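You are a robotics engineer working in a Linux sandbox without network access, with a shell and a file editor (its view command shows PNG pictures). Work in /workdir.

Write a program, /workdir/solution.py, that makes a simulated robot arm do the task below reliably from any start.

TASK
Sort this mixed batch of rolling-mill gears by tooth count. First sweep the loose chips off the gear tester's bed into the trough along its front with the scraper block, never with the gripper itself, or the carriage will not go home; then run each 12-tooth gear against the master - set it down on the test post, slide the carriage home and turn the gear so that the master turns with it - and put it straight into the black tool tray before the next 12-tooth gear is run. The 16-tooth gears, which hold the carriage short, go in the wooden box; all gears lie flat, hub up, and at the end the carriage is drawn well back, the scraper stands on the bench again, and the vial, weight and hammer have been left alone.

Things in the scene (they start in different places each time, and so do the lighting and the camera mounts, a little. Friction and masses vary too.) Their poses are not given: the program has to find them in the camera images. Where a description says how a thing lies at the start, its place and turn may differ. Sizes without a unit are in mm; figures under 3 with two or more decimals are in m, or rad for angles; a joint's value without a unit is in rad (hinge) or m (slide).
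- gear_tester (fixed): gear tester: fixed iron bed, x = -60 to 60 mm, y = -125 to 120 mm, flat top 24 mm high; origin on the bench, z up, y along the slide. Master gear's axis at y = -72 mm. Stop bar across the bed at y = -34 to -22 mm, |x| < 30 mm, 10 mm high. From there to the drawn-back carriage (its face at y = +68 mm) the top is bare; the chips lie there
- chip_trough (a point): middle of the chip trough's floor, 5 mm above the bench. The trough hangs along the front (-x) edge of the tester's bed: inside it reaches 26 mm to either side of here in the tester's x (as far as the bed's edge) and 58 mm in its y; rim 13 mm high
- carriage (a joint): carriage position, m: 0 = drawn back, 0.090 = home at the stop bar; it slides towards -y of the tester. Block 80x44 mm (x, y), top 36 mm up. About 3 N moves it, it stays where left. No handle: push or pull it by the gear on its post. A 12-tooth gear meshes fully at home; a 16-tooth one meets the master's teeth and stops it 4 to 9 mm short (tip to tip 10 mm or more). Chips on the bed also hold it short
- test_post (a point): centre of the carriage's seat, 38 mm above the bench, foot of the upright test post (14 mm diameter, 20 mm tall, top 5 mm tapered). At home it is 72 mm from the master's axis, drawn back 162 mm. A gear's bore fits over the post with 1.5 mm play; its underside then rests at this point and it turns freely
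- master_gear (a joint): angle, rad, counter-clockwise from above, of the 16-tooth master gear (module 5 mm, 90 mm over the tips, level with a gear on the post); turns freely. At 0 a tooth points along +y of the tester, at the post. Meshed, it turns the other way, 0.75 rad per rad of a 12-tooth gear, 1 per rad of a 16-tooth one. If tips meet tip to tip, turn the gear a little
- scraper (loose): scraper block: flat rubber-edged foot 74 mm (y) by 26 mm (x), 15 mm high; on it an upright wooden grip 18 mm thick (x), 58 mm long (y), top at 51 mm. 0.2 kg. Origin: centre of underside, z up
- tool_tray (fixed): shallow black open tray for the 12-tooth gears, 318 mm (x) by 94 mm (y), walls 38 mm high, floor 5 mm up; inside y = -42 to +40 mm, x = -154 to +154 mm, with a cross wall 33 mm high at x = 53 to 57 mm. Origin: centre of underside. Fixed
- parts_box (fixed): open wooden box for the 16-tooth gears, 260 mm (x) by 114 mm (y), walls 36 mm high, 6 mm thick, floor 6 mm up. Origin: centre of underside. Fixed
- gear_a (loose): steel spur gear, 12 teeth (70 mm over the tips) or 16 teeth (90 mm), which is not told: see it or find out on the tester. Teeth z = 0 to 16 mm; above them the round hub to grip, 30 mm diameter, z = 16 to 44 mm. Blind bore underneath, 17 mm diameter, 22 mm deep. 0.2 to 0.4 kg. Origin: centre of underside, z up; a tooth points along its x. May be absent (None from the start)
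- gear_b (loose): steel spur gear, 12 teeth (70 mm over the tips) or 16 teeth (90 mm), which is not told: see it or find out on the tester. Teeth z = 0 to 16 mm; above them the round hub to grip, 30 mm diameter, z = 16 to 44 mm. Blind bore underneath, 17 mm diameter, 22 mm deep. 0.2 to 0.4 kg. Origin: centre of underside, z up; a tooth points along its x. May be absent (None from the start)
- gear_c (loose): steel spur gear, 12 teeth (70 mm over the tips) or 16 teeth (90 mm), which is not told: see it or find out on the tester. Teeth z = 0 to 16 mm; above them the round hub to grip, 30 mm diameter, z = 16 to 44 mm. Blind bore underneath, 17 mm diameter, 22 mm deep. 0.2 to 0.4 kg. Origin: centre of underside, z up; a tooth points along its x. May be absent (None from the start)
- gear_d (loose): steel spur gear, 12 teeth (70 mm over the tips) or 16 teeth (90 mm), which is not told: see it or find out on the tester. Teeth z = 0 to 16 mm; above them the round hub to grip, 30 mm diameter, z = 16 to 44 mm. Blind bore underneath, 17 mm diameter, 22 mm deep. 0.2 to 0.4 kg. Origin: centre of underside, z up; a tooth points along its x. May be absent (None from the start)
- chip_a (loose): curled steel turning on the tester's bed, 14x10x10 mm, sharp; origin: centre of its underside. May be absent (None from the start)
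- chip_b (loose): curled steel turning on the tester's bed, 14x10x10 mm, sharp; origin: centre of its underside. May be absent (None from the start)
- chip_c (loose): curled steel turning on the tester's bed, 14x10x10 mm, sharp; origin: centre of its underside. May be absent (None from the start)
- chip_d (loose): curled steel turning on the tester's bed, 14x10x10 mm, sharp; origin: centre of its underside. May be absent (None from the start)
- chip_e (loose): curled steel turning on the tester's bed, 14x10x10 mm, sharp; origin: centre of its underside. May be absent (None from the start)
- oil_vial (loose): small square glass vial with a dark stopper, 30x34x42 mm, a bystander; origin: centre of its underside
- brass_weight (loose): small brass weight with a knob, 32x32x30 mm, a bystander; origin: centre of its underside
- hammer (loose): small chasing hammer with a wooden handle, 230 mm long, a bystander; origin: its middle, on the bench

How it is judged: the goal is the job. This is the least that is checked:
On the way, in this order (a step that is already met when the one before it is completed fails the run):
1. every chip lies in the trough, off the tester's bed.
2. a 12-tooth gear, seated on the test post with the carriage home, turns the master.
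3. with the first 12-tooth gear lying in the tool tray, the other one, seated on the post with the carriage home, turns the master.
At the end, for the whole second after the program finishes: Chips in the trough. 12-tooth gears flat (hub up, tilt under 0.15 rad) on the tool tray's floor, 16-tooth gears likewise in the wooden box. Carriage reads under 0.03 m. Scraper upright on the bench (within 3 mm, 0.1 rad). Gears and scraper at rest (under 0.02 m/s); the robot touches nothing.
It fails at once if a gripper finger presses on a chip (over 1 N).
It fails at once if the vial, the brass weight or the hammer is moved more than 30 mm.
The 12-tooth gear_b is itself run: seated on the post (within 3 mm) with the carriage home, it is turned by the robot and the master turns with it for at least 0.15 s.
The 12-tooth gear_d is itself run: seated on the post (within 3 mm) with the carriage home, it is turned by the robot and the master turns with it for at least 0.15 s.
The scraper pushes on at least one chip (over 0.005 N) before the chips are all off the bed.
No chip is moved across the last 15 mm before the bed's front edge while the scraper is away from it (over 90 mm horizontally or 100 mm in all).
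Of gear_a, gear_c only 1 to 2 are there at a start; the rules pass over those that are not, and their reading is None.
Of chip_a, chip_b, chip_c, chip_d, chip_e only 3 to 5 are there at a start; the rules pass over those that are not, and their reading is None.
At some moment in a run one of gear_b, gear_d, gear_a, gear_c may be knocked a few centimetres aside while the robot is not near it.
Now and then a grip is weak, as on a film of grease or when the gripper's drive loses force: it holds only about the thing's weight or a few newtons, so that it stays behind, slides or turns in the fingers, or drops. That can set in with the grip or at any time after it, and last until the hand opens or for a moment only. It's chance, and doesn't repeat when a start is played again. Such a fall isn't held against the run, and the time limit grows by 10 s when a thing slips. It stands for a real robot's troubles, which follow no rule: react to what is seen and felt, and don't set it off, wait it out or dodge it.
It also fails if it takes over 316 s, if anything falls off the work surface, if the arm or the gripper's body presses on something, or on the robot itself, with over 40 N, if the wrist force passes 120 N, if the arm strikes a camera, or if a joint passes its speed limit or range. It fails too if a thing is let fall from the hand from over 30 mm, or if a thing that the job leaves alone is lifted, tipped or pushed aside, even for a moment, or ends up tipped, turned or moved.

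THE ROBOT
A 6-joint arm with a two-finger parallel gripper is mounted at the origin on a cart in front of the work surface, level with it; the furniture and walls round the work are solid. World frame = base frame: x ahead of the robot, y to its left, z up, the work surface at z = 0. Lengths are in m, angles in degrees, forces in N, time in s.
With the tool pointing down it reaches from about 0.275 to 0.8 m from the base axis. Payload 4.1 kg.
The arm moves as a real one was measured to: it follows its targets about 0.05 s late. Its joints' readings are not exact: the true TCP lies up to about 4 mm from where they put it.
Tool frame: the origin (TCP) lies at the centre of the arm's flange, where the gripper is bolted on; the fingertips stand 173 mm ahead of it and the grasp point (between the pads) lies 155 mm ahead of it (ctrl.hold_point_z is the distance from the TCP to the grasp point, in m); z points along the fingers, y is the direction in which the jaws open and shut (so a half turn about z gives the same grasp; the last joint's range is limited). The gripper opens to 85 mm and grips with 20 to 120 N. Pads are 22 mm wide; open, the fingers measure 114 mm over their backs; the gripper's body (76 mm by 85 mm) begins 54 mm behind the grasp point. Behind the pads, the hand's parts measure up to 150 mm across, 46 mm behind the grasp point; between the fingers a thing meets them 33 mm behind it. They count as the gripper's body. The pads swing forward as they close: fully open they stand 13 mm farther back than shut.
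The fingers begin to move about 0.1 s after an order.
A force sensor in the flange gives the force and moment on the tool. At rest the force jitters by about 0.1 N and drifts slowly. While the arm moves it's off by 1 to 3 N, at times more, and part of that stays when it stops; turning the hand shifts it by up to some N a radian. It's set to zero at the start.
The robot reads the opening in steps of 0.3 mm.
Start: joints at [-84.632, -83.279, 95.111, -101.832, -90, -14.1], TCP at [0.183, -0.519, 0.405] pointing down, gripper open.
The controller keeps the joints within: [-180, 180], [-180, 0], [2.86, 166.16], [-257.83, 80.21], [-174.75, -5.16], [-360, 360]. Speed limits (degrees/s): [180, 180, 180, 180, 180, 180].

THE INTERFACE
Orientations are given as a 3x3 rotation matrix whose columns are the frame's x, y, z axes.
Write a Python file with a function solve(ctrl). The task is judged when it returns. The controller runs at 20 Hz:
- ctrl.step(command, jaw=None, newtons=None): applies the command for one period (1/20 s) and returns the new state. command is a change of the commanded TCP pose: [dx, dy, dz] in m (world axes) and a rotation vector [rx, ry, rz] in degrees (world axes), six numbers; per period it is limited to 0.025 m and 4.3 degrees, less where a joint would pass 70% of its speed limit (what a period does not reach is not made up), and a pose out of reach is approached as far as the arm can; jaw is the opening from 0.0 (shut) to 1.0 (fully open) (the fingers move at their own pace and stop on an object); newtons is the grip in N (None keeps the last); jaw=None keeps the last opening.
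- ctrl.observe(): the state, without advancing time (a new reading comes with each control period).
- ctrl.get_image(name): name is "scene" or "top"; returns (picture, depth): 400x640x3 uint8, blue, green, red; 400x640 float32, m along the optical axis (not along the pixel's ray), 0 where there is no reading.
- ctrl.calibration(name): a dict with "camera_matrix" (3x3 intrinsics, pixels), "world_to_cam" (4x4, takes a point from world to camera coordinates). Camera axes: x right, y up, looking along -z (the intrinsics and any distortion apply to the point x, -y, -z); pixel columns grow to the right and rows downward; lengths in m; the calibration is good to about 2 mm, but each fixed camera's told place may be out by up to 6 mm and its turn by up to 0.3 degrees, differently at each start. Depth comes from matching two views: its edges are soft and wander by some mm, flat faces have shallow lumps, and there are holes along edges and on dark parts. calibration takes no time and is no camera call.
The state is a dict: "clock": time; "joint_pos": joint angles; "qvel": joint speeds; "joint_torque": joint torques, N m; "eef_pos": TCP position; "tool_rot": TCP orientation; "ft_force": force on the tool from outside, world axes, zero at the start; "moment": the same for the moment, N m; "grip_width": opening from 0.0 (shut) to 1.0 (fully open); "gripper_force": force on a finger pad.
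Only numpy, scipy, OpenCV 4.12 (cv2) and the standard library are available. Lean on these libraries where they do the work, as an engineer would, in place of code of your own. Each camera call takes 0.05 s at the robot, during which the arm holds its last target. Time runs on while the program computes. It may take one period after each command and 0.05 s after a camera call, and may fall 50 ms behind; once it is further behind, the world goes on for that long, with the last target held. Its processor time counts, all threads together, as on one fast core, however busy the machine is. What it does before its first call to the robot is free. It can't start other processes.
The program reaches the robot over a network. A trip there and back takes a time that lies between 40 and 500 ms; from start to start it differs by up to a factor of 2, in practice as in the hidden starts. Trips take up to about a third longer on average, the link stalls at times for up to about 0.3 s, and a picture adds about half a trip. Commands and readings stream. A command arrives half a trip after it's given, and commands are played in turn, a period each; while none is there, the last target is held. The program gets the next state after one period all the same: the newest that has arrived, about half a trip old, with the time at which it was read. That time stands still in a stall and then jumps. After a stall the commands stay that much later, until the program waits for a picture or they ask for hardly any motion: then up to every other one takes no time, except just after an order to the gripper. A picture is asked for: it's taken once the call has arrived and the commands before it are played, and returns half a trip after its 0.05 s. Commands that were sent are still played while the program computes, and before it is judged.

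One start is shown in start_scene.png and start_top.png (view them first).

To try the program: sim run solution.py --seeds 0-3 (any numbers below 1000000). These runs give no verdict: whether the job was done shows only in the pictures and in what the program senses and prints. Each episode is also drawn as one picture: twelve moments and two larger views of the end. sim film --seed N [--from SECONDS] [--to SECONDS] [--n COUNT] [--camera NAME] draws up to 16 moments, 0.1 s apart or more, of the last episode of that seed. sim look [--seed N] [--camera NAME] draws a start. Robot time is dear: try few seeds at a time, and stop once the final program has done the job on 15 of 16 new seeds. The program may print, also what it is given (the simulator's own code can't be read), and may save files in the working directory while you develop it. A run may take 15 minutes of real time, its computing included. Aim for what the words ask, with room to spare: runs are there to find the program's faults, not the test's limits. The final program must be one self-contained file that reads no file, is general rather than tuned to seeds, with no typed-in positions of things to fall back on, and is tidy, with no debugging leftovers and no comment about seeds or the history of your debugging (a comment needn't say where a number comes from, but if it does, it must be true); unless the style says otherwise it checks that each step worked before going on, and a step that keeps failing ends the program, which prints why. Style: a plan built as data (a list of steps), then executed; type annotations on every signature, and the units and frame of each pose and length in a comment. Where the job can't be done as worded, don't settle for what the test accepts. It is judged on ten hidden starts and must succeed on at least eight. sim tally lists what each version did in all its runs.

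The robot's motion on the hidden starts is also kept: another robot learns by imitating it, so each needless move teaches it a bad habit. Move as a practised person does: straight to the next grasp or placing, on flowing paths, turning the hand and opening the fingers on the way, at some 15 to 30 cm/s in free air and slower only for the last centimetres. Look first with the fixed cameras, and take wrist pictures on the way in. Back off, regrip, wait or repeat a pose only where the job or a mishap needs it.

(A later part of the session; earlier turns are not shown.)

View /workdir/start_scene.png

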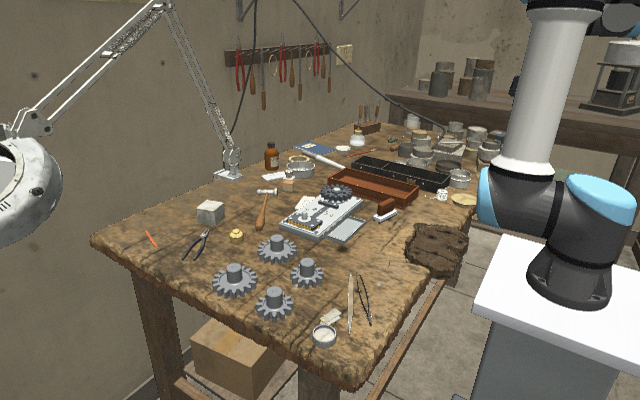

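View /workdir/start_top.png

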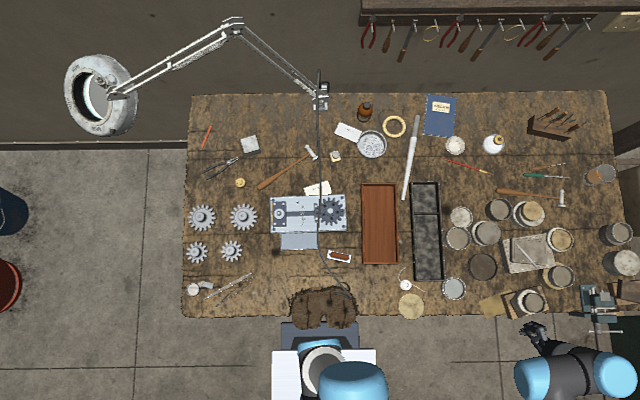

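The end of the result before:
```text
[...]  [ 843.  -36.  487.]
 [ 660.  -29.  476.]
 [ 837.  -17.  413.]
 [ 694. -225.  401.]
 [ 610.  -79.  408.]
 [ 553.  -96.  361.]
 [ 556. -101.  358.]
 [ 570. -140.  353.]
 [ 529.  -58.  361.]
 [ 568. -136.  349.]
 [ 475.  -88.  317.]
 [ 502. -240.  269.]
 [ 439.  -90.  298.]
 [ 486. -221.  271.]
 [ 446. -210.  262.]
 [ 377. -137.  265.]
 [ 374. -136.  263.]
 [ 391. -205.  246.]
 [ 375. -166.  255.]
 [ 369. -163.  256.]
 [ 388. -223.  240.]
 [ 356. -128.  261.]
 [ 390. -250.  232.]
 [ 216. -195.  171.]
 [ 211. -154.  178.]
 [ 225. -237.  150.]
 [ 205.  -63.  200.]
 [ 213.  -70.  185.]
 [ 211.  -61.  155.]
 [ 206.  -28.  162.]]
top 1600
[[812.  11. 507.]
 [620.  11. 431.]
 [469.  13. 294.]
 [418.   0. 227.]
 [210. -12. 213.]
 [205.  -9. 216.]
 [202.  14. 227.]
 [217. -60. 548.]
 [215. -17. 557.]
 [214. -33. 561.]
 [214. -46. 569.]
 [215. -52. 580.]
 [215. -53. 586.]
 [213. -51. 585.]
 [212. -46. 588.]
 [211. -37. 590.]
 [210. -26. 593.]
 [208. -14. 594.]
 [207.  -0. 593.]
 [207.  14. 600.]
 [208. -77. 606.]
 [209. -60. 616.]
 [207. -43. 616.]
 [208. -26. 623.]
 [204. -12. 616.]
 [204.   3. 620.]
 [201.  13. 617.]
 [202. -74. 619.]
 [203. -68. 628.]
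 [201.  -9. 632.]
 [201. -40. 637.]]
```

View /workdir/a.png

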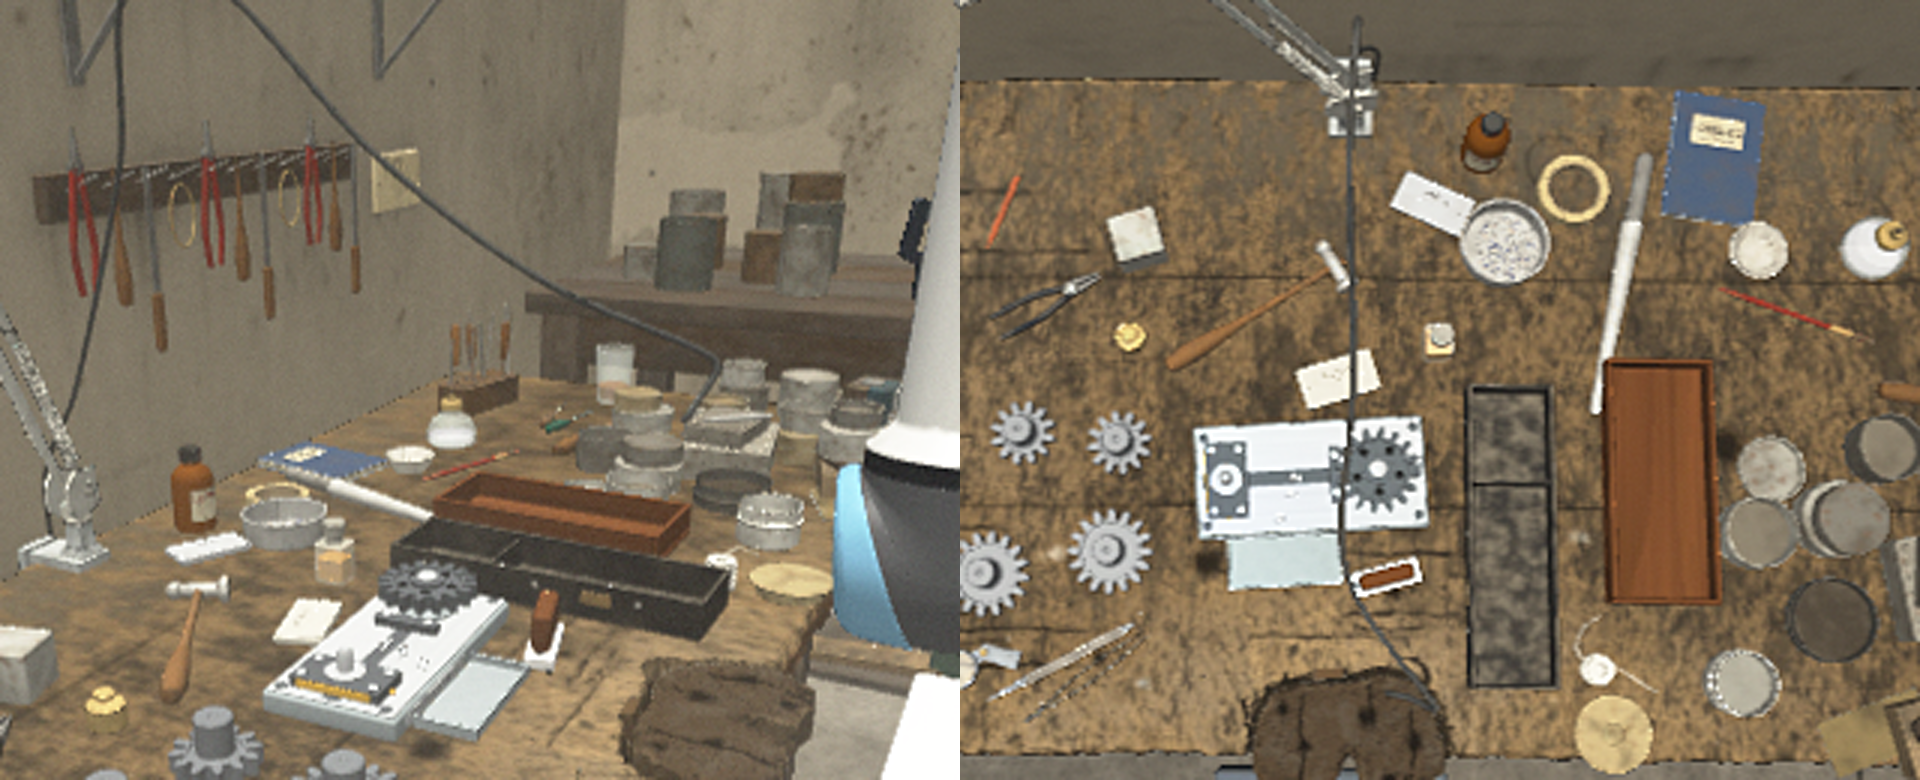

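```bash
cd /workdir; cat > perc.py <<'E'
from __future__ import annotations
import math
from dataclasses import dataclass, field
import cv2
import numpy as np
from scipy import ndimage, optimize
cv2.setNumThreads(1)
MM=1e-3
Array=np.ndarray
def rot2(a): return np.array([[math.cos(a),-math.sin(a)],[math.sin(a),math.cos(a)]])
def rotz(a):
    r=np.eye(3); r[:2,:2]=rot2(a); return r
class Camera:
    def __init__(s,cal):
        s.K=np.array(cal['camera_matrix']); T=np.linalg.inv(cal['world_to_cam'])
        s.R=T[:3,:3]@np.diag([1,-1,-1.]); s.t=T[:3,3].copy()
        v,u=np.mgrid[:400,:640]
        s.rays=np.stack([(u-s.K[0,2])/s.K[0,0],(v-s.K[1,2])/s.K[1,1],np.ones(u.shape)],-1).astype(np.float32)
    def cloud(s,dep):
        P=(s.rays*dep[...,None])@s.R.T.astype(np.float32)+s.t.astype(np.float32); P[dep<=0]=np.nan; return P
    def project(s,P):
        c=(P-s.t)@s.R; return c[...,:2]/c[...,2:]*[s.K[0,0],s.K[1,1]]+s.K[:2,2]
    def level(s,dep):
        p=s.cloud(dep)[::2,::2].reshape(-1,3).astype(float)
        p=p[(abs(p[:,2])<.02)&(np.hypot(p[:,0],p[:,1])<1.0)&(p[:,0]>.27)]
        A=np.c_[p[:,:2]-s.t[:2],np.ones(len(p))]; c=np.array([0,0,np.median(p[:,2])])
        for t in(8,5,4,3,3,2.5,2.5,2.5,2.5):
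            w=np.exp(-.5*((p[:,2]-A@c)/(t*MM))**2)
            c=np.linalg.solve(A.T@(A*w[:,None]),A.T@(w*p[:,2]))
        R=cv2.Rodrigues(np.array([-c[1],c[0],0.]))[0]
        s.R=R@s.R; s.t[2]-=c[2]
        return c
def sample(img,uv):
    sh=uv.shape[:-1]
    m=uv.reshape(-1,sh[-1],2).astype(np.float32)
    return cv2.remap(img,m,None,cv2.INTER_LINEAR,borderMode=cv2.BORDER_REPLICATE).reshape(*sh,-1)
CELL=.003; LO=np.array([.22,-.6]); SH=(220,410)
def heights(P,lim=.075):
    z=P[...,2]; bad=ndimage.binary_dilation(z>lim,iterations=3)
    p=P[(z>-.02)&~bad]; ij=np.round((p[:,:2]-LO)/CELL).astype(int)
    ok=((ij>=0)&(ij<SH)).all(1); k=np.ravel_multi_index(ij[ok].T,SH)
    n=np.bincount(k,minlength=SH[0]*SH[1]).reshape(SH); h=np.bincount(k,p[ok,2],SH[0]*SH[1]).reshape(SH)/np.maximum(n,1)
    idx=ndimage.distance_transform_edt(n==0,return_distances=False,return_indices=True)
    return h[tuple(idx)].astype(np.float32)
def rect(x0,x1,y0,y1): return np.array([[x0,y0],[x1,y0],[x1,y1],[x0,y1]])*MM
def disc(r,y=0,n=32):
    a=np.arange(n)*2*np.pi/n; return np.c_[r*np.cos(a),y+r*np.sin(a)]*MM
def cog(N):
    rp=2.5*N; pts=[]
    for k in range(N):
        for r,w in((rp-6.25,-3.9),(rp,-3.3),(rp+5,-1.4),(rp+5,1.4),(rp,3.3),(rp-6.25,3.9)):
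            a=k*2*np.pi/N+w/r; pts.append((r*np.cos(a),r*np.sin(a)))
    return np.array(pts)*MM
TESTER=[(rect(-60,60,-125,120),24),(rect(-40,40,68,112),36),(rect(-30,30,-34,-22),34),(disc(41,-72),54)]
TRAY=[(rect(-159,159,-47,47),30),(rect(-152,152,-40,38),5),(rect(52,58,-42,40),26)]
BOX=[(rect(-130,130,-57,57),30),(rect(-123,123,-50,50),6)]
SCR=[(rect(-13,13,-37,37),15),(rect(-9,9,-29,29),51)]
GEAR=[(disc(35),16),(disc(15),44)]
def template(shape,yaw,margin=3):
    r=int(max(np.linalg.norm(p,axis=1).max() for p,_ in shape)/CELL)+margin+1
    t=np.zeros((2*r+1,)*2,np.float32)
    for p,z in shape: cv2.fillPoly(t,[np.round(((p@rot2(yaw).T)[:,::-1]/CELL+r)*16).astype(np.int32)],z*MM,shift=4)
    m=cv2.dilate((t>0).astype(np.float32),np.ones((2*margin+1,)*2))
    return cv2.GaussianBlur(t,(0,0),.8),m
def match(H,shape,yaws):
    best=(9,)
    for a in yaws:
        t,m=template(shape,a); r=len(t)//2
        e=cv2.matchTemplate(cv2.copyMakeBorder(H,r,r,r,r,cv2.BORDER_CONSTANT),t,cv2.TM_SQDIFF,mask=m)/m.sum()
        v,_,l,_=cv2.minMaxLoc(e)
        if v<best[0]: best=(v,np.r_[LO+np.array(l[::-1])*CELL,a],e)
    return best
def outline(poly,z,step=.003):
    q=np.roll(poly,-1,0); L=np.linalg.norm(q-poly,axis=1); c=np.r_[0,np.cumsum(L)]
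    s=np.arange(step/2,c[-1],step); i=np.searchsorted(c,s)-1; d=(q-poly)[i]/L[i,None]
    p=poly[i]+d*(s-c[i])[:,None]
    return np.c_[p,np.full(len(p),z*MM),d[:,1],-d[:,0],np.zeros(len(p))]
def score(cam,img,E,poses,px=.8):
    poses=np.atleast_2d(poses); c,s=np.cos(poses[:,2:3]),np.sin(poses[:,2:3])
    def w(p): return np.stack([poses[:,:1]+c*p[:,0]-s*p[:,1],poses[:,1:2]+s*p[:,0]+c*p[:,1],p[:,2]+0*c],-1)
    uv=cam.project(w(E[:,:3]))
    m=poses.mean(0);R=rotz(m[2]);P=E[:,:3]@R.T+[m[0],m[1],0];T=np.cross(E[:,3:],[0,0,1.])@R.T
    t=cam.project(P+T*MM)-cam.project(P); n=t[:,::-1]*[1,-1]/np.linalg.norm(t,axis=1,keepdims=True)*px
    d=np.linalg.norm(sample(img,uv+n)-sample(img,uv-n),axis=-1)
    return d.mean(1)
def fit(views,E,pose,span=(.006,.006,.06),n=7,rounds=4):
    g=np.stack(np.meshgrid(*[np.linspace(-1,1,n)]*3),-1).reshape(-1,3); span=np.array(span)
    for r in range(rounds):
        c=pose+g*span; s=sum(score(cam,img,E,c) for cam,img in views); pose=c[s.argmax()]; span=span*.4
        g=np.stack(np.meshgrid(*[np.linspace(-1,1,5)]*3),-1).reshape(-1,3)
    return pose,s.max()
def prep(im): return cv2.GaussianBlur(im.astype(np.float32),(0,0),.6)
def phase(cam,img,xy,z,N):
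    a=np.arange(96)*2*np.pi/96; r=(2.5*N+np.array([-3,-1,1,3]))[:,None]*MM
    P=np.stack([xy[0]+r*np.cos(a),xy[1]+r*np.sin(a),np.full((4,96),z)],-1)
    v=sample(img,cam.project(P))[...,0].mean(0); c=(v*np.exp(1j*N*a)).mean()
    return np.angle(c)/N,abs(c)
E_T=np.vstack([outline(TESTER[0][0],24,.005),outline(TESTER[1][0],36)])
E_G={N:np.vstack([outline(cog(N),16,.002),outline(disc(15),44,.0015)]) for N in(12,16)}
E_S=np.vstack([outline(SCR[0][0],15,.002),outline(SCR[1][0],51,.002)])
E_TR=np.vstack([outline(rect(-159,159,-47,47),38),outline(rect(-154,154,-42,40),38)])
E_B=np.vstack([outline(rect(-130,130,-57,57),36),outline(rect(-124,124,-51,51),36)])
def draw(big,cam,E,pose,f,col=(0,0,255)):
    for u in cam.project(E[:,:3]@rotz(pose[2]).T+[pose[0],pose[1],0]): cv2.circle(big,tuple(np.round((u+.5)*f-.5).astype(int)),1,col,-1)
if __name__=='__main__':
  import pickle,time
  np.set_printoptions(precision=1,suppress=True,linewidth=200)
  for s in range(16):
    d=pickle.load(open(f'data/s{s}.pkl','rb')); C={};I={}
    for n in('top','scene'):
        C[n]=Camera(d[n+'_cal']); c=C[n].level(d[n][0][1]); I[n]=prep(d[n][0][0])
    H=heights(C['top'].cloud(d['top'][0][1])); t0=time.time()
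    things=[]
    for nm,sh,E,y in(('tester',TESTER,E_T,np.arange(0,360,5)),('tray',TRAY,E_TR,np.arange(0,360,4)),('box',BOX,E_B,np.arange(0,180,4)),('scr',SCR,E_S,np.arange(0,180,10))):
        v,p,e=match(H,sh,np.radians(y)); things.append((nm,E,p,v))
    v,p,e=match(H,GEAR,[0])
    for k in range(6):
        v,_,l,_=cv2.minMaxLoc(e); xy=LO+np.array(l[::-1])*CELL; cv2.circle(e,l,15,9,-1)
        ph={N:max((phase(C['top'],I['top'],xy+[dx,dy],.016,N) for dx in(-.003,0,.003) for dy in(-.003,0,.003)),key=lambda x:x[1]) for N in(12,16)}
        N=max(ph,key=lambda N:ph[N][1])
        if ph[N][1]>8 and v<.007**2: things.append((f'g{N} {ph[12][1]:.0f} {ph[16][1]:.0f}',E_G[N],np.r_[xy,ph[N][0]],v))
        else: print('   rej',xy*1e3,v**.5*1e3,ph[N][1])
    print('seed',s,time.time()-t0)
    big={n:cv2.resize(d[n][0][0],None,fx=6,fy=6,interpolation=cv2.INTER_CUBIC) for n in C}
    for nm,E,p,v in things:
        pt,st=fit([(C['top'],I['top'])],E,p,(.005,.005,.08))
        p0=pt.copy()
        if nm!='tester': p0[:2]+=off
        ps,ss=fit([(C['scene'],I['scene'])],E,p0,(.015,.015,.01) if nm=='tester' else (.004,.004,.03),n=11 if nm=='tester' else 7)
        if nm=='tester': off=(ps-pt)[:2]
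        k=np.array([1e3,1e3,57.3])
        print(f'{nm:10s} rms {v**.5*1e3:.1f}',pt*k,(pt-p)*k,'scene-top',(ps-pt)*k,f'{st:.0f} {ss:.0f}')
        draw(big['top'],C['top'],E,pt,6);draw(big['scene'],C['scene'],E,ps,6)
    cv2.imwrite(f'o{s}.png',np.vstack([big['top'][160*6:295*6,175*6:470*6],big['scene'][150*6:330*6,175*6:470*6]]))
E
python3 perc.py
```

View /workdir/o3.png

```text
   rej [ 334. -408.] 9.09879029683164 1.431537398023884
   rej [ 286. -276.] 10.657786288296991 0.6791174526401624
seed 0 12.643630266189575
tester     rms 6.1 [545.7  44.9   3.5] [-1.3  2.9 -1.5] scene-top [-12.    2.3   0.7] 115 79
tray       rms 5.8 [ 488.7 -164.2   -0.4] [ 1.7  6.8 -0.4] scene-top [-11.9  -4.2   0.6] 51 39
box        rms 6.0 [ 538.2 -324.9    1.8] [-5.8  8.1  1.8] scene-top [-8.8 -4.2 -2.6] 42 47
scr        rms 8.7 [441.9 -39.2  15.1] [ 2.9 -3.2 -5. ] scene-top [-11.7  -0.1  -0.6] 137 79
g16 5 23   rms 5.5 [468.9 251.4  -0.5] [-3.1 -0.6  0. ] scene-top [-9.9 -4.2  0.6] 97 56
g16 1 23   rms 5.8 [444.9 380.8  -5.3] [-0.1 -0.2  0. ] scene-top [-9.8 -4.1  0.6] 99 54
g12 20 2   rms 6.1 [594.9 348.6 -10.6] [-3.1  0.6  0. ] scene-top [-9.3 -4.2  0.7] 90 56
g12 17 5   rms 6.4 [584.7 244.9   9.9] [-1.3 -4.1  0.2] scene-top [-9.7 -4.2  0.6] 88 52
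   rej [706. -84.] 9.547724695466023 0.4805495548415661
   rej [ 328. -408.] 9.8442241275654 1.5512917203961478
seed 1 11.239792585372925
tester     rms 7.5 [575.7  31.2  -1.7] [-1.3 -1.8 -1.7] scene-top [ 5.5  0.5 -0.3] 96 66
tray       rms 6.6 [ 541.7 -312.9    1.6] [-2.3  8.1  1.6] scene-top [ 3.   0.2 -0.1] 57 58
box        rms 6.1 [ 530.  -184.2   -1.4] [-5.   7.8 -1.4] scene-top [ 7.3 -2.  -0.2] 49 38
scr        rms 7.4 [443.3 -53.1 168.2] [ 1.3  3.9 -1.8] scene-top [ 2.   1.2 -1.6] 124 61
g16 1 16   rms 5.2 [494.1 238.1   8.6] [1.1 1.1 0. ] scene-top [ 2.9 -2.9  0.2] 72 69
g12 14 1   rms 5.8 [443.3 373.3 -13.2] [ 1.3  1.3 -0.1] scene-top [ 3.  -3.8  0. ] 65 69
g16 1 14   rms 5.8 [600.4 385.3  -2.4] [-0.6  1.3  0.1] scene-top [ 2.9 -3.8 -0.3] 66 68
g12 17 1   rms 6.9 [603.4 216.4   8.1] [-0.6  0.4  0.1] scene-top [ 2.7 -2.3 -0.4] 76 58
   rej [727. -66.] 9.682277680344374 0.5615693350429845
   rej [ 331. -414.] 10.512876571070692 1.5873912163904549
seed 2 9.901947975158691
tester     rms 6.8 [554.1  46.3   1.2] [-1.9 -1.7  1.2] scene-top [-9.7  7.2  0.6] 113 68
tray       rms 7.1 [ 532.9 -318.9    2. ] [-2.1  8.1 -2. ] scene-top [-10.9   4.7  -0.9] 50 41
box        rms 5.6 [ 549.1 -179.    -1.8] [-0.9  7.  -1.8] scene-top [-7.6  1.9 -0.1] 36 35
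scr        rms 6.9 [428.2 -62.3  22.6] [-1.8  3.7 -7.4] scene-top [-9.6 12.4 -0.3] 136 78
g16 1 23   rms 5.1 [480.6 279.8   1.3] [-0.4  0.8  0. ] scene-top [-7.2  5.6  0.2] 104 45
g12 23 3   rms 5.4 [586.2 372.    7.1] [ 0.2 -3.   0.1] scene-top [-7.5  5.5  0.3] 110 47
g16 2 19   rms 5.7 [650.9 269.6  -4.4] [-1.1 -0.4  0. ] scene-top [-7.7  6.1  0. ] 93 43
g12 27 2   rms 6.6 [427.  404.2   1.8] [ 0.  -0.8 -0.3] scene-top [-7.1  4.9  0.5] 130 47
   rej [625. 246.] 8.002908480001098 19.54173878780027
   rej [ 334. -408.] 9.764527467803735 1.9116556926639934
   rej [748. -75.] 10.404629624206045 0.7865676728630547
seed 3 9.491510152816772
tester     rms 8.7 [551.7  48.3 355.5] [-1.3 -2.7  0.5] scene-top [-5.5 14.   0.9] 116 74
tray       rms 6.1 [ 523.5 -318.9    2.1] [-2.5  8.1  2.1] scene-top [-1.9  7.5 -2.3] 58 47
box        rms 6.1 [ 528.4 -175.4   -2. ] [-6.6  7.6 -2. ] scene-top [1.  7.5 2. ] 58 43
scr        rms 6.8 [441.2 -59.    8.1] [-0.8  1.  -1.9] scene-top [-4.3  7.5 -0. ] 133 83
g16 4 24   rms 5.1 [455.1 242.1   5.3] [ 1.1  2.1 -0.1] scene-top [-2.1  7.5  0.5] 114 39
g16 2 19   rms 6.2 [591.4 382.1  10.1] [-0.6  1.1  0.1] scene-top [-2.5  8.6  0. ] 88 38
g12 22 2   rms 6.3 [460.8 393.3   7.6] [ 0.8 -2.7  0. ] scene-top [-3.7  7.5 -1.9] 100 39
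   rej [ 325. -405.] 9.950323211393789 1.2134559871384025
   rej [ 277. -270.] 10.787386858561494 1.1628275343824215
   rej [ 385. -492.] 11.184324177800136 0.7318255567123639
seed 4 9.5276939868927
tester     rms 6.8 [558.9  55.7   1.1] [-3.1 -1.3  1.1] scene-top [-3.7 10.4  0.6] 115 75
tray       rms 5.5 [ 535.4 -165.9   -0.7] [-2.6  8.1 -0.7] scene-top [ 1.5  3.9 -1.4] 47 47
box        rms 5.8 [ 509.2 -309.9   -1.1] [-7.8  8.1 -1.1] scene-top [1.1 3.9 0.9] 47 52
scr        rms 7.2 [430.1 -50.2  91.2] [-2.9  0.8  1.2] scene-top [-1.8 15.7 -0.8] 133 84
g16 3 26   rms 5.7 [508.2 276.9   6.4] [0.2 0.9 0. ] scene-top [-0.9  3.9  2.2] 118 53
g12 23 5   rms 6.4 [583.9 375.3  -1.2] [ 3.9 -2.7  0. ] scene-top [-2.   3.9  2.2] 110 55
g12 24 3   rms 6.9 [436.9 386.7  13.5] [ 0.9 -3.3  0.1] scene-top [-1.1  3.9 -1.5] 118 42
   rej [ 328. -411.] 9.831819971476827 2.12252328690752
   rej [ 277. -273.] 11.008703440605045 0.9473582420734851
   rej [ 280. -585.] 11.56533484910042 3.245496688421427
seed 5 9.723967790603638
tester     rms 6.7 [583.   45.8 354.8] [-3.   0.8 -0.2] scene-top [ 0.5 13.8  0.9] 103 76
tray       rms 6.2 [ 508.7 -315.9    1.9] [-2.3  8.1  1.9] scene-top [ 3.8  7.3 -2.4] 56 53
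box        rms 5.6 [ 569.5 -166.     0.9] [-7.5  8.   0.9] scene-top [ 7.   7.3 -1.7] 48 49
scr        rms 11.0 [450.6 -21.8  43.1] [ 2.6 -3.8 -6.9] scene-top [2.2 7.3 0.8] 112 82
g12 21 2   rms 5.3 [636.2 298.6   0.1] [-0.8 -1.4  0. ] scene-top [2.2 7.3 1.6] 120 65
g16 4 22   rms 5.7 [515.8 307.3   2.7] [ 1.8 -1.7  0.3] scene-top [2.1 7.3 2.2] 121 63
g12 24 1   rms 5.9 [448.9 398.8  -4.4] [-2.1 -0.2 -0.1] scene-top [1.8 7.4 0.9] 125 59
   rej [ 328. -405.] 10.179877565269884 1.6732276429052655
   rej [724. -45.] 10.906765521517958 0.5397373800836793
   rej [ 280. -273.] 11.656033309774122 0.5811438236454703
seed 6 10.341954708099365
tester     rms 7.3 [551.3  38.    5.9] [-1.7 -1.   0.9] scene-top [ 1.8 12.7  0.7] 108 84
tray       rms 7.0 [ 498.4 -321.9    1.5] [-6.6  8.1 -2.5] scene-top [ 6.5  6.2 -0. ] 43 42
box        rms 5.4 [ 563.1 -190.    -0.2] [-1.9  2.  -0.2] scene-top [4.  7.9 1. ] 27 40
scr        rms 6.9 [430.3 -80.4 116.8] [-2.7  3.6  6.8] scene-top [-1.  17.   0.8] 128 81
g16 2 22   rms 5.5 [533.9 247.9  -5.7] [-1.1 -1.1  0. ] scene-top [5.8 6.2 1.1] 114 43
g12 21 3   rms 5.8 [617.9 318.4   8.4] [-1.1 -2.6  0.5] scene-top [4.2 6.2 2. ] 106 41
g12 23 2   rms 6.0 [493.5 347.6 -14.1] [-2.5 -0.4  0. ] scene-top [5.8 6.2 0.4] 106 42
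   rej [ 328. -408.] 9.244889113101241 2.0779285768264804
   rej [ 277. -273.] 11.076031154760441 1.2717236275329213
seed 7 9.427605390548706
tester     rms 7.2 [575.9  43.6  -1.9] [-1.1 -1.4 -1.9] scene-top [-5.3  9.5  0.8] 105 74
tray       rms 5.9 [ 546.8 -318.9   -0.5] [-0.2  8.1 -0.5] scene-top [-7.2  3.  -0.3] 58 46
box        rms 5.8 [ 522.4 -185.5    1. ] [-6.6  6.5  1. ] scene-top [1.2 3.  0.6] 50 40
scr        rms 6.9 [421.6 -62.1  97.9] [ 0.6  3.9 -2.1] scene-top [-1.8  4.8  2.2] 130 81
g16 2 28   rms 5.4 [457.2 247.7   7.9] [0.2 1.7 0. ] scene-top [1.1 3.  1.1] 131 67
g16 6 27   rms 5.7 [474.2 392.8   0.1] [-0.8 -3.2  0. ] scene-top [ 1.1  5.3 -0.6] 122 44
g12 25 1   rms 5.8 [582.6 386.2  14.3] [-0.4 -0.8  0. ] scene-top [ 0.3  3.  -2.2] 120 51
g12 28 1   rms 6.1 [589.4 245.4  -6.5] [ 0.4 -0.6 -0.1] scene-top [0.8 3.  2.8] 127 60
   rej [469. 225.] 7.5279455144989385 25.74887796602519
   rej [ 331. -411.] 10.13197453530434 1.4855304254180228
   rej [757. -78.] 10.45976738877112 0.7537535112797424
   rej [ 283. -276.] 10.983112977368826 1.311507330761524
seed 8 9.93274712562561
tester     rms 6.7 [570.2  40.7   4.5] [-0.8 -1.3 -0.5] scene-top [-8.5 15.5  0.6] 116 75
tray       rms 6.5 [ 550.1 -186.9   -2. ] [-5.9  8.1 -2. ] scene-top [-5.9  9.  -0.8] 53 35
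box        rms 6.5 [ 526.8 -325.9   -0.5] [-5.2  4.1 -0.5] scene-top [-5.2  9.7 -1.2] 46 52
scr        rms 6.2 [444.8 -72.6  23.2] [-0.2  2.4  3.2] scene-top [-6.4  9.  -0.8] 144 96
g16 2 21   rms 5.5 [532.  373.2   3.4] [ 0.  -1.8  0. ] scene-top [-14.   12.5   0.6] 115 34
g12 21 2   rms 6.4 [610.7 228.2 -13.3] [-2.3  0.2  0.1] scene-top [-5.2  9.   2.6] 113 36
   rej [757. -84.] 9.736930518014663 0.7676695528821007
   rej [ 286. -270.] 10.932413902624655 1.3173594653660816
seed 9 10.826497316360474
tester     rms 6.9 [531.1  55.1   2.5] [ 2.1 -1.9 -2.5] scene-top [-13.8  11.3   0.8] 107 93
tray       rms 7.9 [ 505.5 -326.2  356.4] [-2.5  6.8  0.4] scene-top [-14.9   7.2   1.3] 47 52
box        rms 5.6 [ 532.9 -182.6    0.2] [-2.1  6.4  0.2] scene-top [-9.7  4.8  1.1] 42 41
scr        rms 9.2 [433.9 -57.4   6.3] [ 0.9  2.6 -3.7] scene-top [-10.9   4.8  -1. ] 129 78
g16 5 25   rms 5.6 [461.5 273.3   6.8] [-1.5 -2.7 -0.2] scene-top [-11.1   4.8   1.1] 122 46
g12 24 2   rms 5.6 [572.6 242.4  12.6] [-1.4 -0.6 -0.2] scene-top [-11.8   4.8   2.8] 129 48
g16 1 27   rms 5.6 [682.6 248.6  -8.1] [ 0.6 -0.4  0.1] scene-top [-11.5   4.8   2.8] 129 52
g12 22 3   rms 6.4 [548.8 361.2   3.5] [ 1.8 -1.8  0. ] scene-top [-12.7   4.8   0.2] 122 45
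   rej [ 331. -414.] 10.289800989913699 1.6867291834707245
   rej [754. -69.] 10.552152181565534 0.6913402002137772
seed 10 10.692669153213501
tester     rms 6.4 [548.9  46.1  -0.1] [-4.1  1.1 -0.1] scene-top [-8.3  9.5  0.5] 111 58
tray       rms 7.0 [ 524.3 -321.9    0.9] [-1.7  8.1  0.9] scene-top [-6.3  8.4 -0. ] 55 43
box        rms 5.7 [ 566.5 -181.4   -0.5] [-1.5  7.6 -0.5] scene-top [-7.3  7.8  0.4] 43 32
scr        rms 6.1 [426.8 -86.7 139.9] [-0.2  3.3 -0.1] scene-top [-14.8  16.   -0.8] 131 64
g12 15 2   rms 5.4 [597.2 231.9   6.9] [-0.8 -2.1  0.1] scene-top [-5.8  6.1 -0.2] 67 46
g16 1 16   rms 5.5 [472.2 271.1   9.9] [ 0.2  1.1 -0.1] scene-top [-5.1  6.   0.1] 71 54
g16 1 16   rms 5.6 [441.8 380.8   0.9] [-0.2 -0.2  0. ] scene-top [-4.5  5.  -0.2] 69 52
g12 15 1   rms 6.7 [577.4 351.6   2.9] [ 0.4 -2.4  0.2] scene-top [-5.3  5.  -0.3] 66 53
   rej [568. 249.] 7.218834068604317 15.53241443235106
   rej [ 328. -411.] 9.142464976399014 1.4667340775544166
   rej [754. -81.] 10.113740540600434 0.6681816280778815
seed 11 9.540458679199219
tester     rms 7.3 [556.5  45.6 356. ] [-2.5  3.6  1. ] scene-top [ 4.2 -2.3 -0.7] 108 68
tray       rms 5.4 [ 485.  -169.4    0.6] [-5.   7.6  0.6] scene-top [ 2.7  0.2 -0.1] 45 38
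box        rms 6.5 [ 514.3 -328.4   -1.8] [-2.7  4.6 -1.8] scene-top [-2.   2.3  0.1] 36 33
scr        rms 9.9 [431.3 -51.4   8.1] [ 1.3  2.6 -1.9] scene-top [-0.5  1.5 -1.5] 132 64
g12 13 1   rms 5.8 [653.9 292.6   2.3] [-1.1 -1.4 -0.1] scene-top [0.4 3.  0.5] 70 39
g16 2 15   rms 5.9 [430.  292.5  -3.8] [ 0.  -1.5  0.1] scene-top [0.  2.6 0.1] 62 39
g16 4 15   rms 5.9 [533.9 365.9   2.8] [-1.1 -3.1  0. ] scene-top [0.2 2.7 0.2] 68 40
   rej [460. 402.] 7.40709503663083 23.812763619071205
   rej [ 328. -408.] 9.496379501719803 1.8473000585989603
   rej [721. -63.] 9.725642685624567 0.3181772650708569
seed 12 9.61592984199524
tester     rms 6.9 [566.9  42.8  -1.7] [-1.1  0.8 -1.7] scene-top [-7.8 13.8  0.9] 121 74
tray       rms 6.5 [ 531.2 -313.     0.5] [-6.8  8.   0.5] scene-top [-2.8  7.3  0.8] 59 41
box        rms 6.0 [ 585.6 -169.6    1.9] [-6.4  7.4 -2.1] scene-top [-1.3  7.3 -2.8] 47 30
scr        rms 6.8 [433.2 -58.9   9.1] [ 0.2  1.1 -0.9] scene-top [-4.1  7.3 -0.5] 139 83
g16 3 24   rms 5.0 [443.6 261.    3. ] [-1.4  0.  -0.1] scene-top [-3.3  7.3  0.7] 115 45
g12 25 1   rms 5.6 [555.4 252.4 -14.5] [-0.6  0.4 -0.4] scene-top [-4.2  7.3  2.8] 115 47
g16 3 23   rms 6.3 [585.8 360.5  -4.1] [-0.2 -2.5  0. ] scene-top [-4.7  7.3 -0.1] 103 45
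   rej [ 331. -408.] 9.451404601063043 1.9327397542009535
   rej [748. -51.] 10.35772745353627 1.1056182015266411
   rej [ 280. -273.] 11.360878086406913 0.9797758284146814
seed 13 9.25960659980774
tester     rms 7.0 [575.3  50.6 355.6] [-1.7 -0.4  0.6] scene-top [-10.2   9.5   0.9] 104 75
tray       rms 6.3 [ 512.7 -160.4   -1.4] [-1.3  7.6 -1.4] scene-top [-8.5  3.  -1.7] 40 44
box        rms 5.6 [ 528.1 -325.    -0.5] [-0.9  2.  -0.5] scene-top [-6.9  4.7  0.6] 40 58
scr        rms 9.2 [445.2 -34.    5.1] [ 0.2  5.  -5. ] scene-top [-7.   3.  -1.2] 134 74
g12 18 1   rms 5.9 [575.8 372.   10.6] [-1.2  0.   0. ] scene-top [-5.9  3.  -0.4] 85 35
g16 3 20   rms 5.9 [459.4 377.5  -6.6] [-0.6  2.5  0. ] scene-top [-4.5  3.  -2.8] 89 34
g12 20 1   rms 6.0 [491.7 275.4  -3.5] [ 1.7 -0.6  0. ] scene-top [-5.6  3.   0. ] 97 39
   rej [523. 240.] 7.168437368486672 17.360413540909793
   rej [ 328. -402.] 9.518276646281914 1.5254850985949029
   rej [766. -33.] 11.342397897902213 0.8840195843386388
   rej [ 400. -516.] 11.496429292478764 0.8475526435228498
seed 14 10.470986127853394
tester     rms 7.6 [552.1  51.7   2. ] [-3.9 -2.3  2. ] scene-top [-0.7  5.5 -0.3] 112 59
tray       rms 5.9 [ 528.5 -168.9    2.1] [-3.5  8.1  2.1] scene-top [ 1.9 -1.  -2.8] 53 29
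box        rms 6.0 [ 511.4 -310.     0. ] [0.4 5.  0. ] scene-top [-0.6 -1.   0.2] 42 47
scr        rms 11.0 [424.  -17.4  49.9] [ 0.   0.6 -0.1] scene-top [-4.1 -1.   0.1] 135 59
g16 1 16   rms 6.0 [508.4 359.2  -2.1] [ 0.4 -0.8 -0.1] scene-top [ 1.6  0.9 -0.8] 65 28
g12 13 3   rms 6.3 [615.5 280.6   6.8] [-3.5 -1.4 -0.1] scene-top [ 2.4 -1.   0.9] 64 29
   rej [ 334. -411.] 9.314285469036115 1.8276111091552494
   rej [796. -48.] 10.347997936186372 0.7108821998760619
seed 15 9.487372875213623
tester     rms 6.4 [588.6  53.8   1.3] [-0.4 -0.2  1.3] scene-top [ -3.7 -10.8  -0.2] 97 74
tray       rms 6.8 [ 548.  -324.9    4.2] [-5.   8.1  4.2] scene-top [-8.  -4.3 -2.7] 44 51
box        rms 6.0 [ 552.6 -177.9    1.8] [-3.4  8.1 -2.2] scene-top [-9.4 -4.4 -1.2] 38 42
scr        rms 8.1 [465.8 -17.6  99.1] [-3.2  0.4 -0.9] scene-top [ -6.4 -11.1   0.5] 120 65
g16 4 24   rms 5.4 [478.6 347.1  -1.2] [0.6 2.1 0. ] scene-top [-5.3 -4.3  2. ] 110 60
g16 4 23   rms 6.0 [594.8 381.3   2.1] [-0.2 -2.7  0. ] scene-top [-5.6 -4.3  0.6] 109 70
g12 26 1   rms 6.2 [455.3 243.2  10.9] [1.3 0.2 0.3] scene-top [-7.5 -4.3 -2.7] 123 76
g12 23 6   rms 6.2 [616.6 259.6   6.4] [-2.4 -4.4 -0.2] scene-top [-6.6 -4.3 -2.5] 117 73
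```

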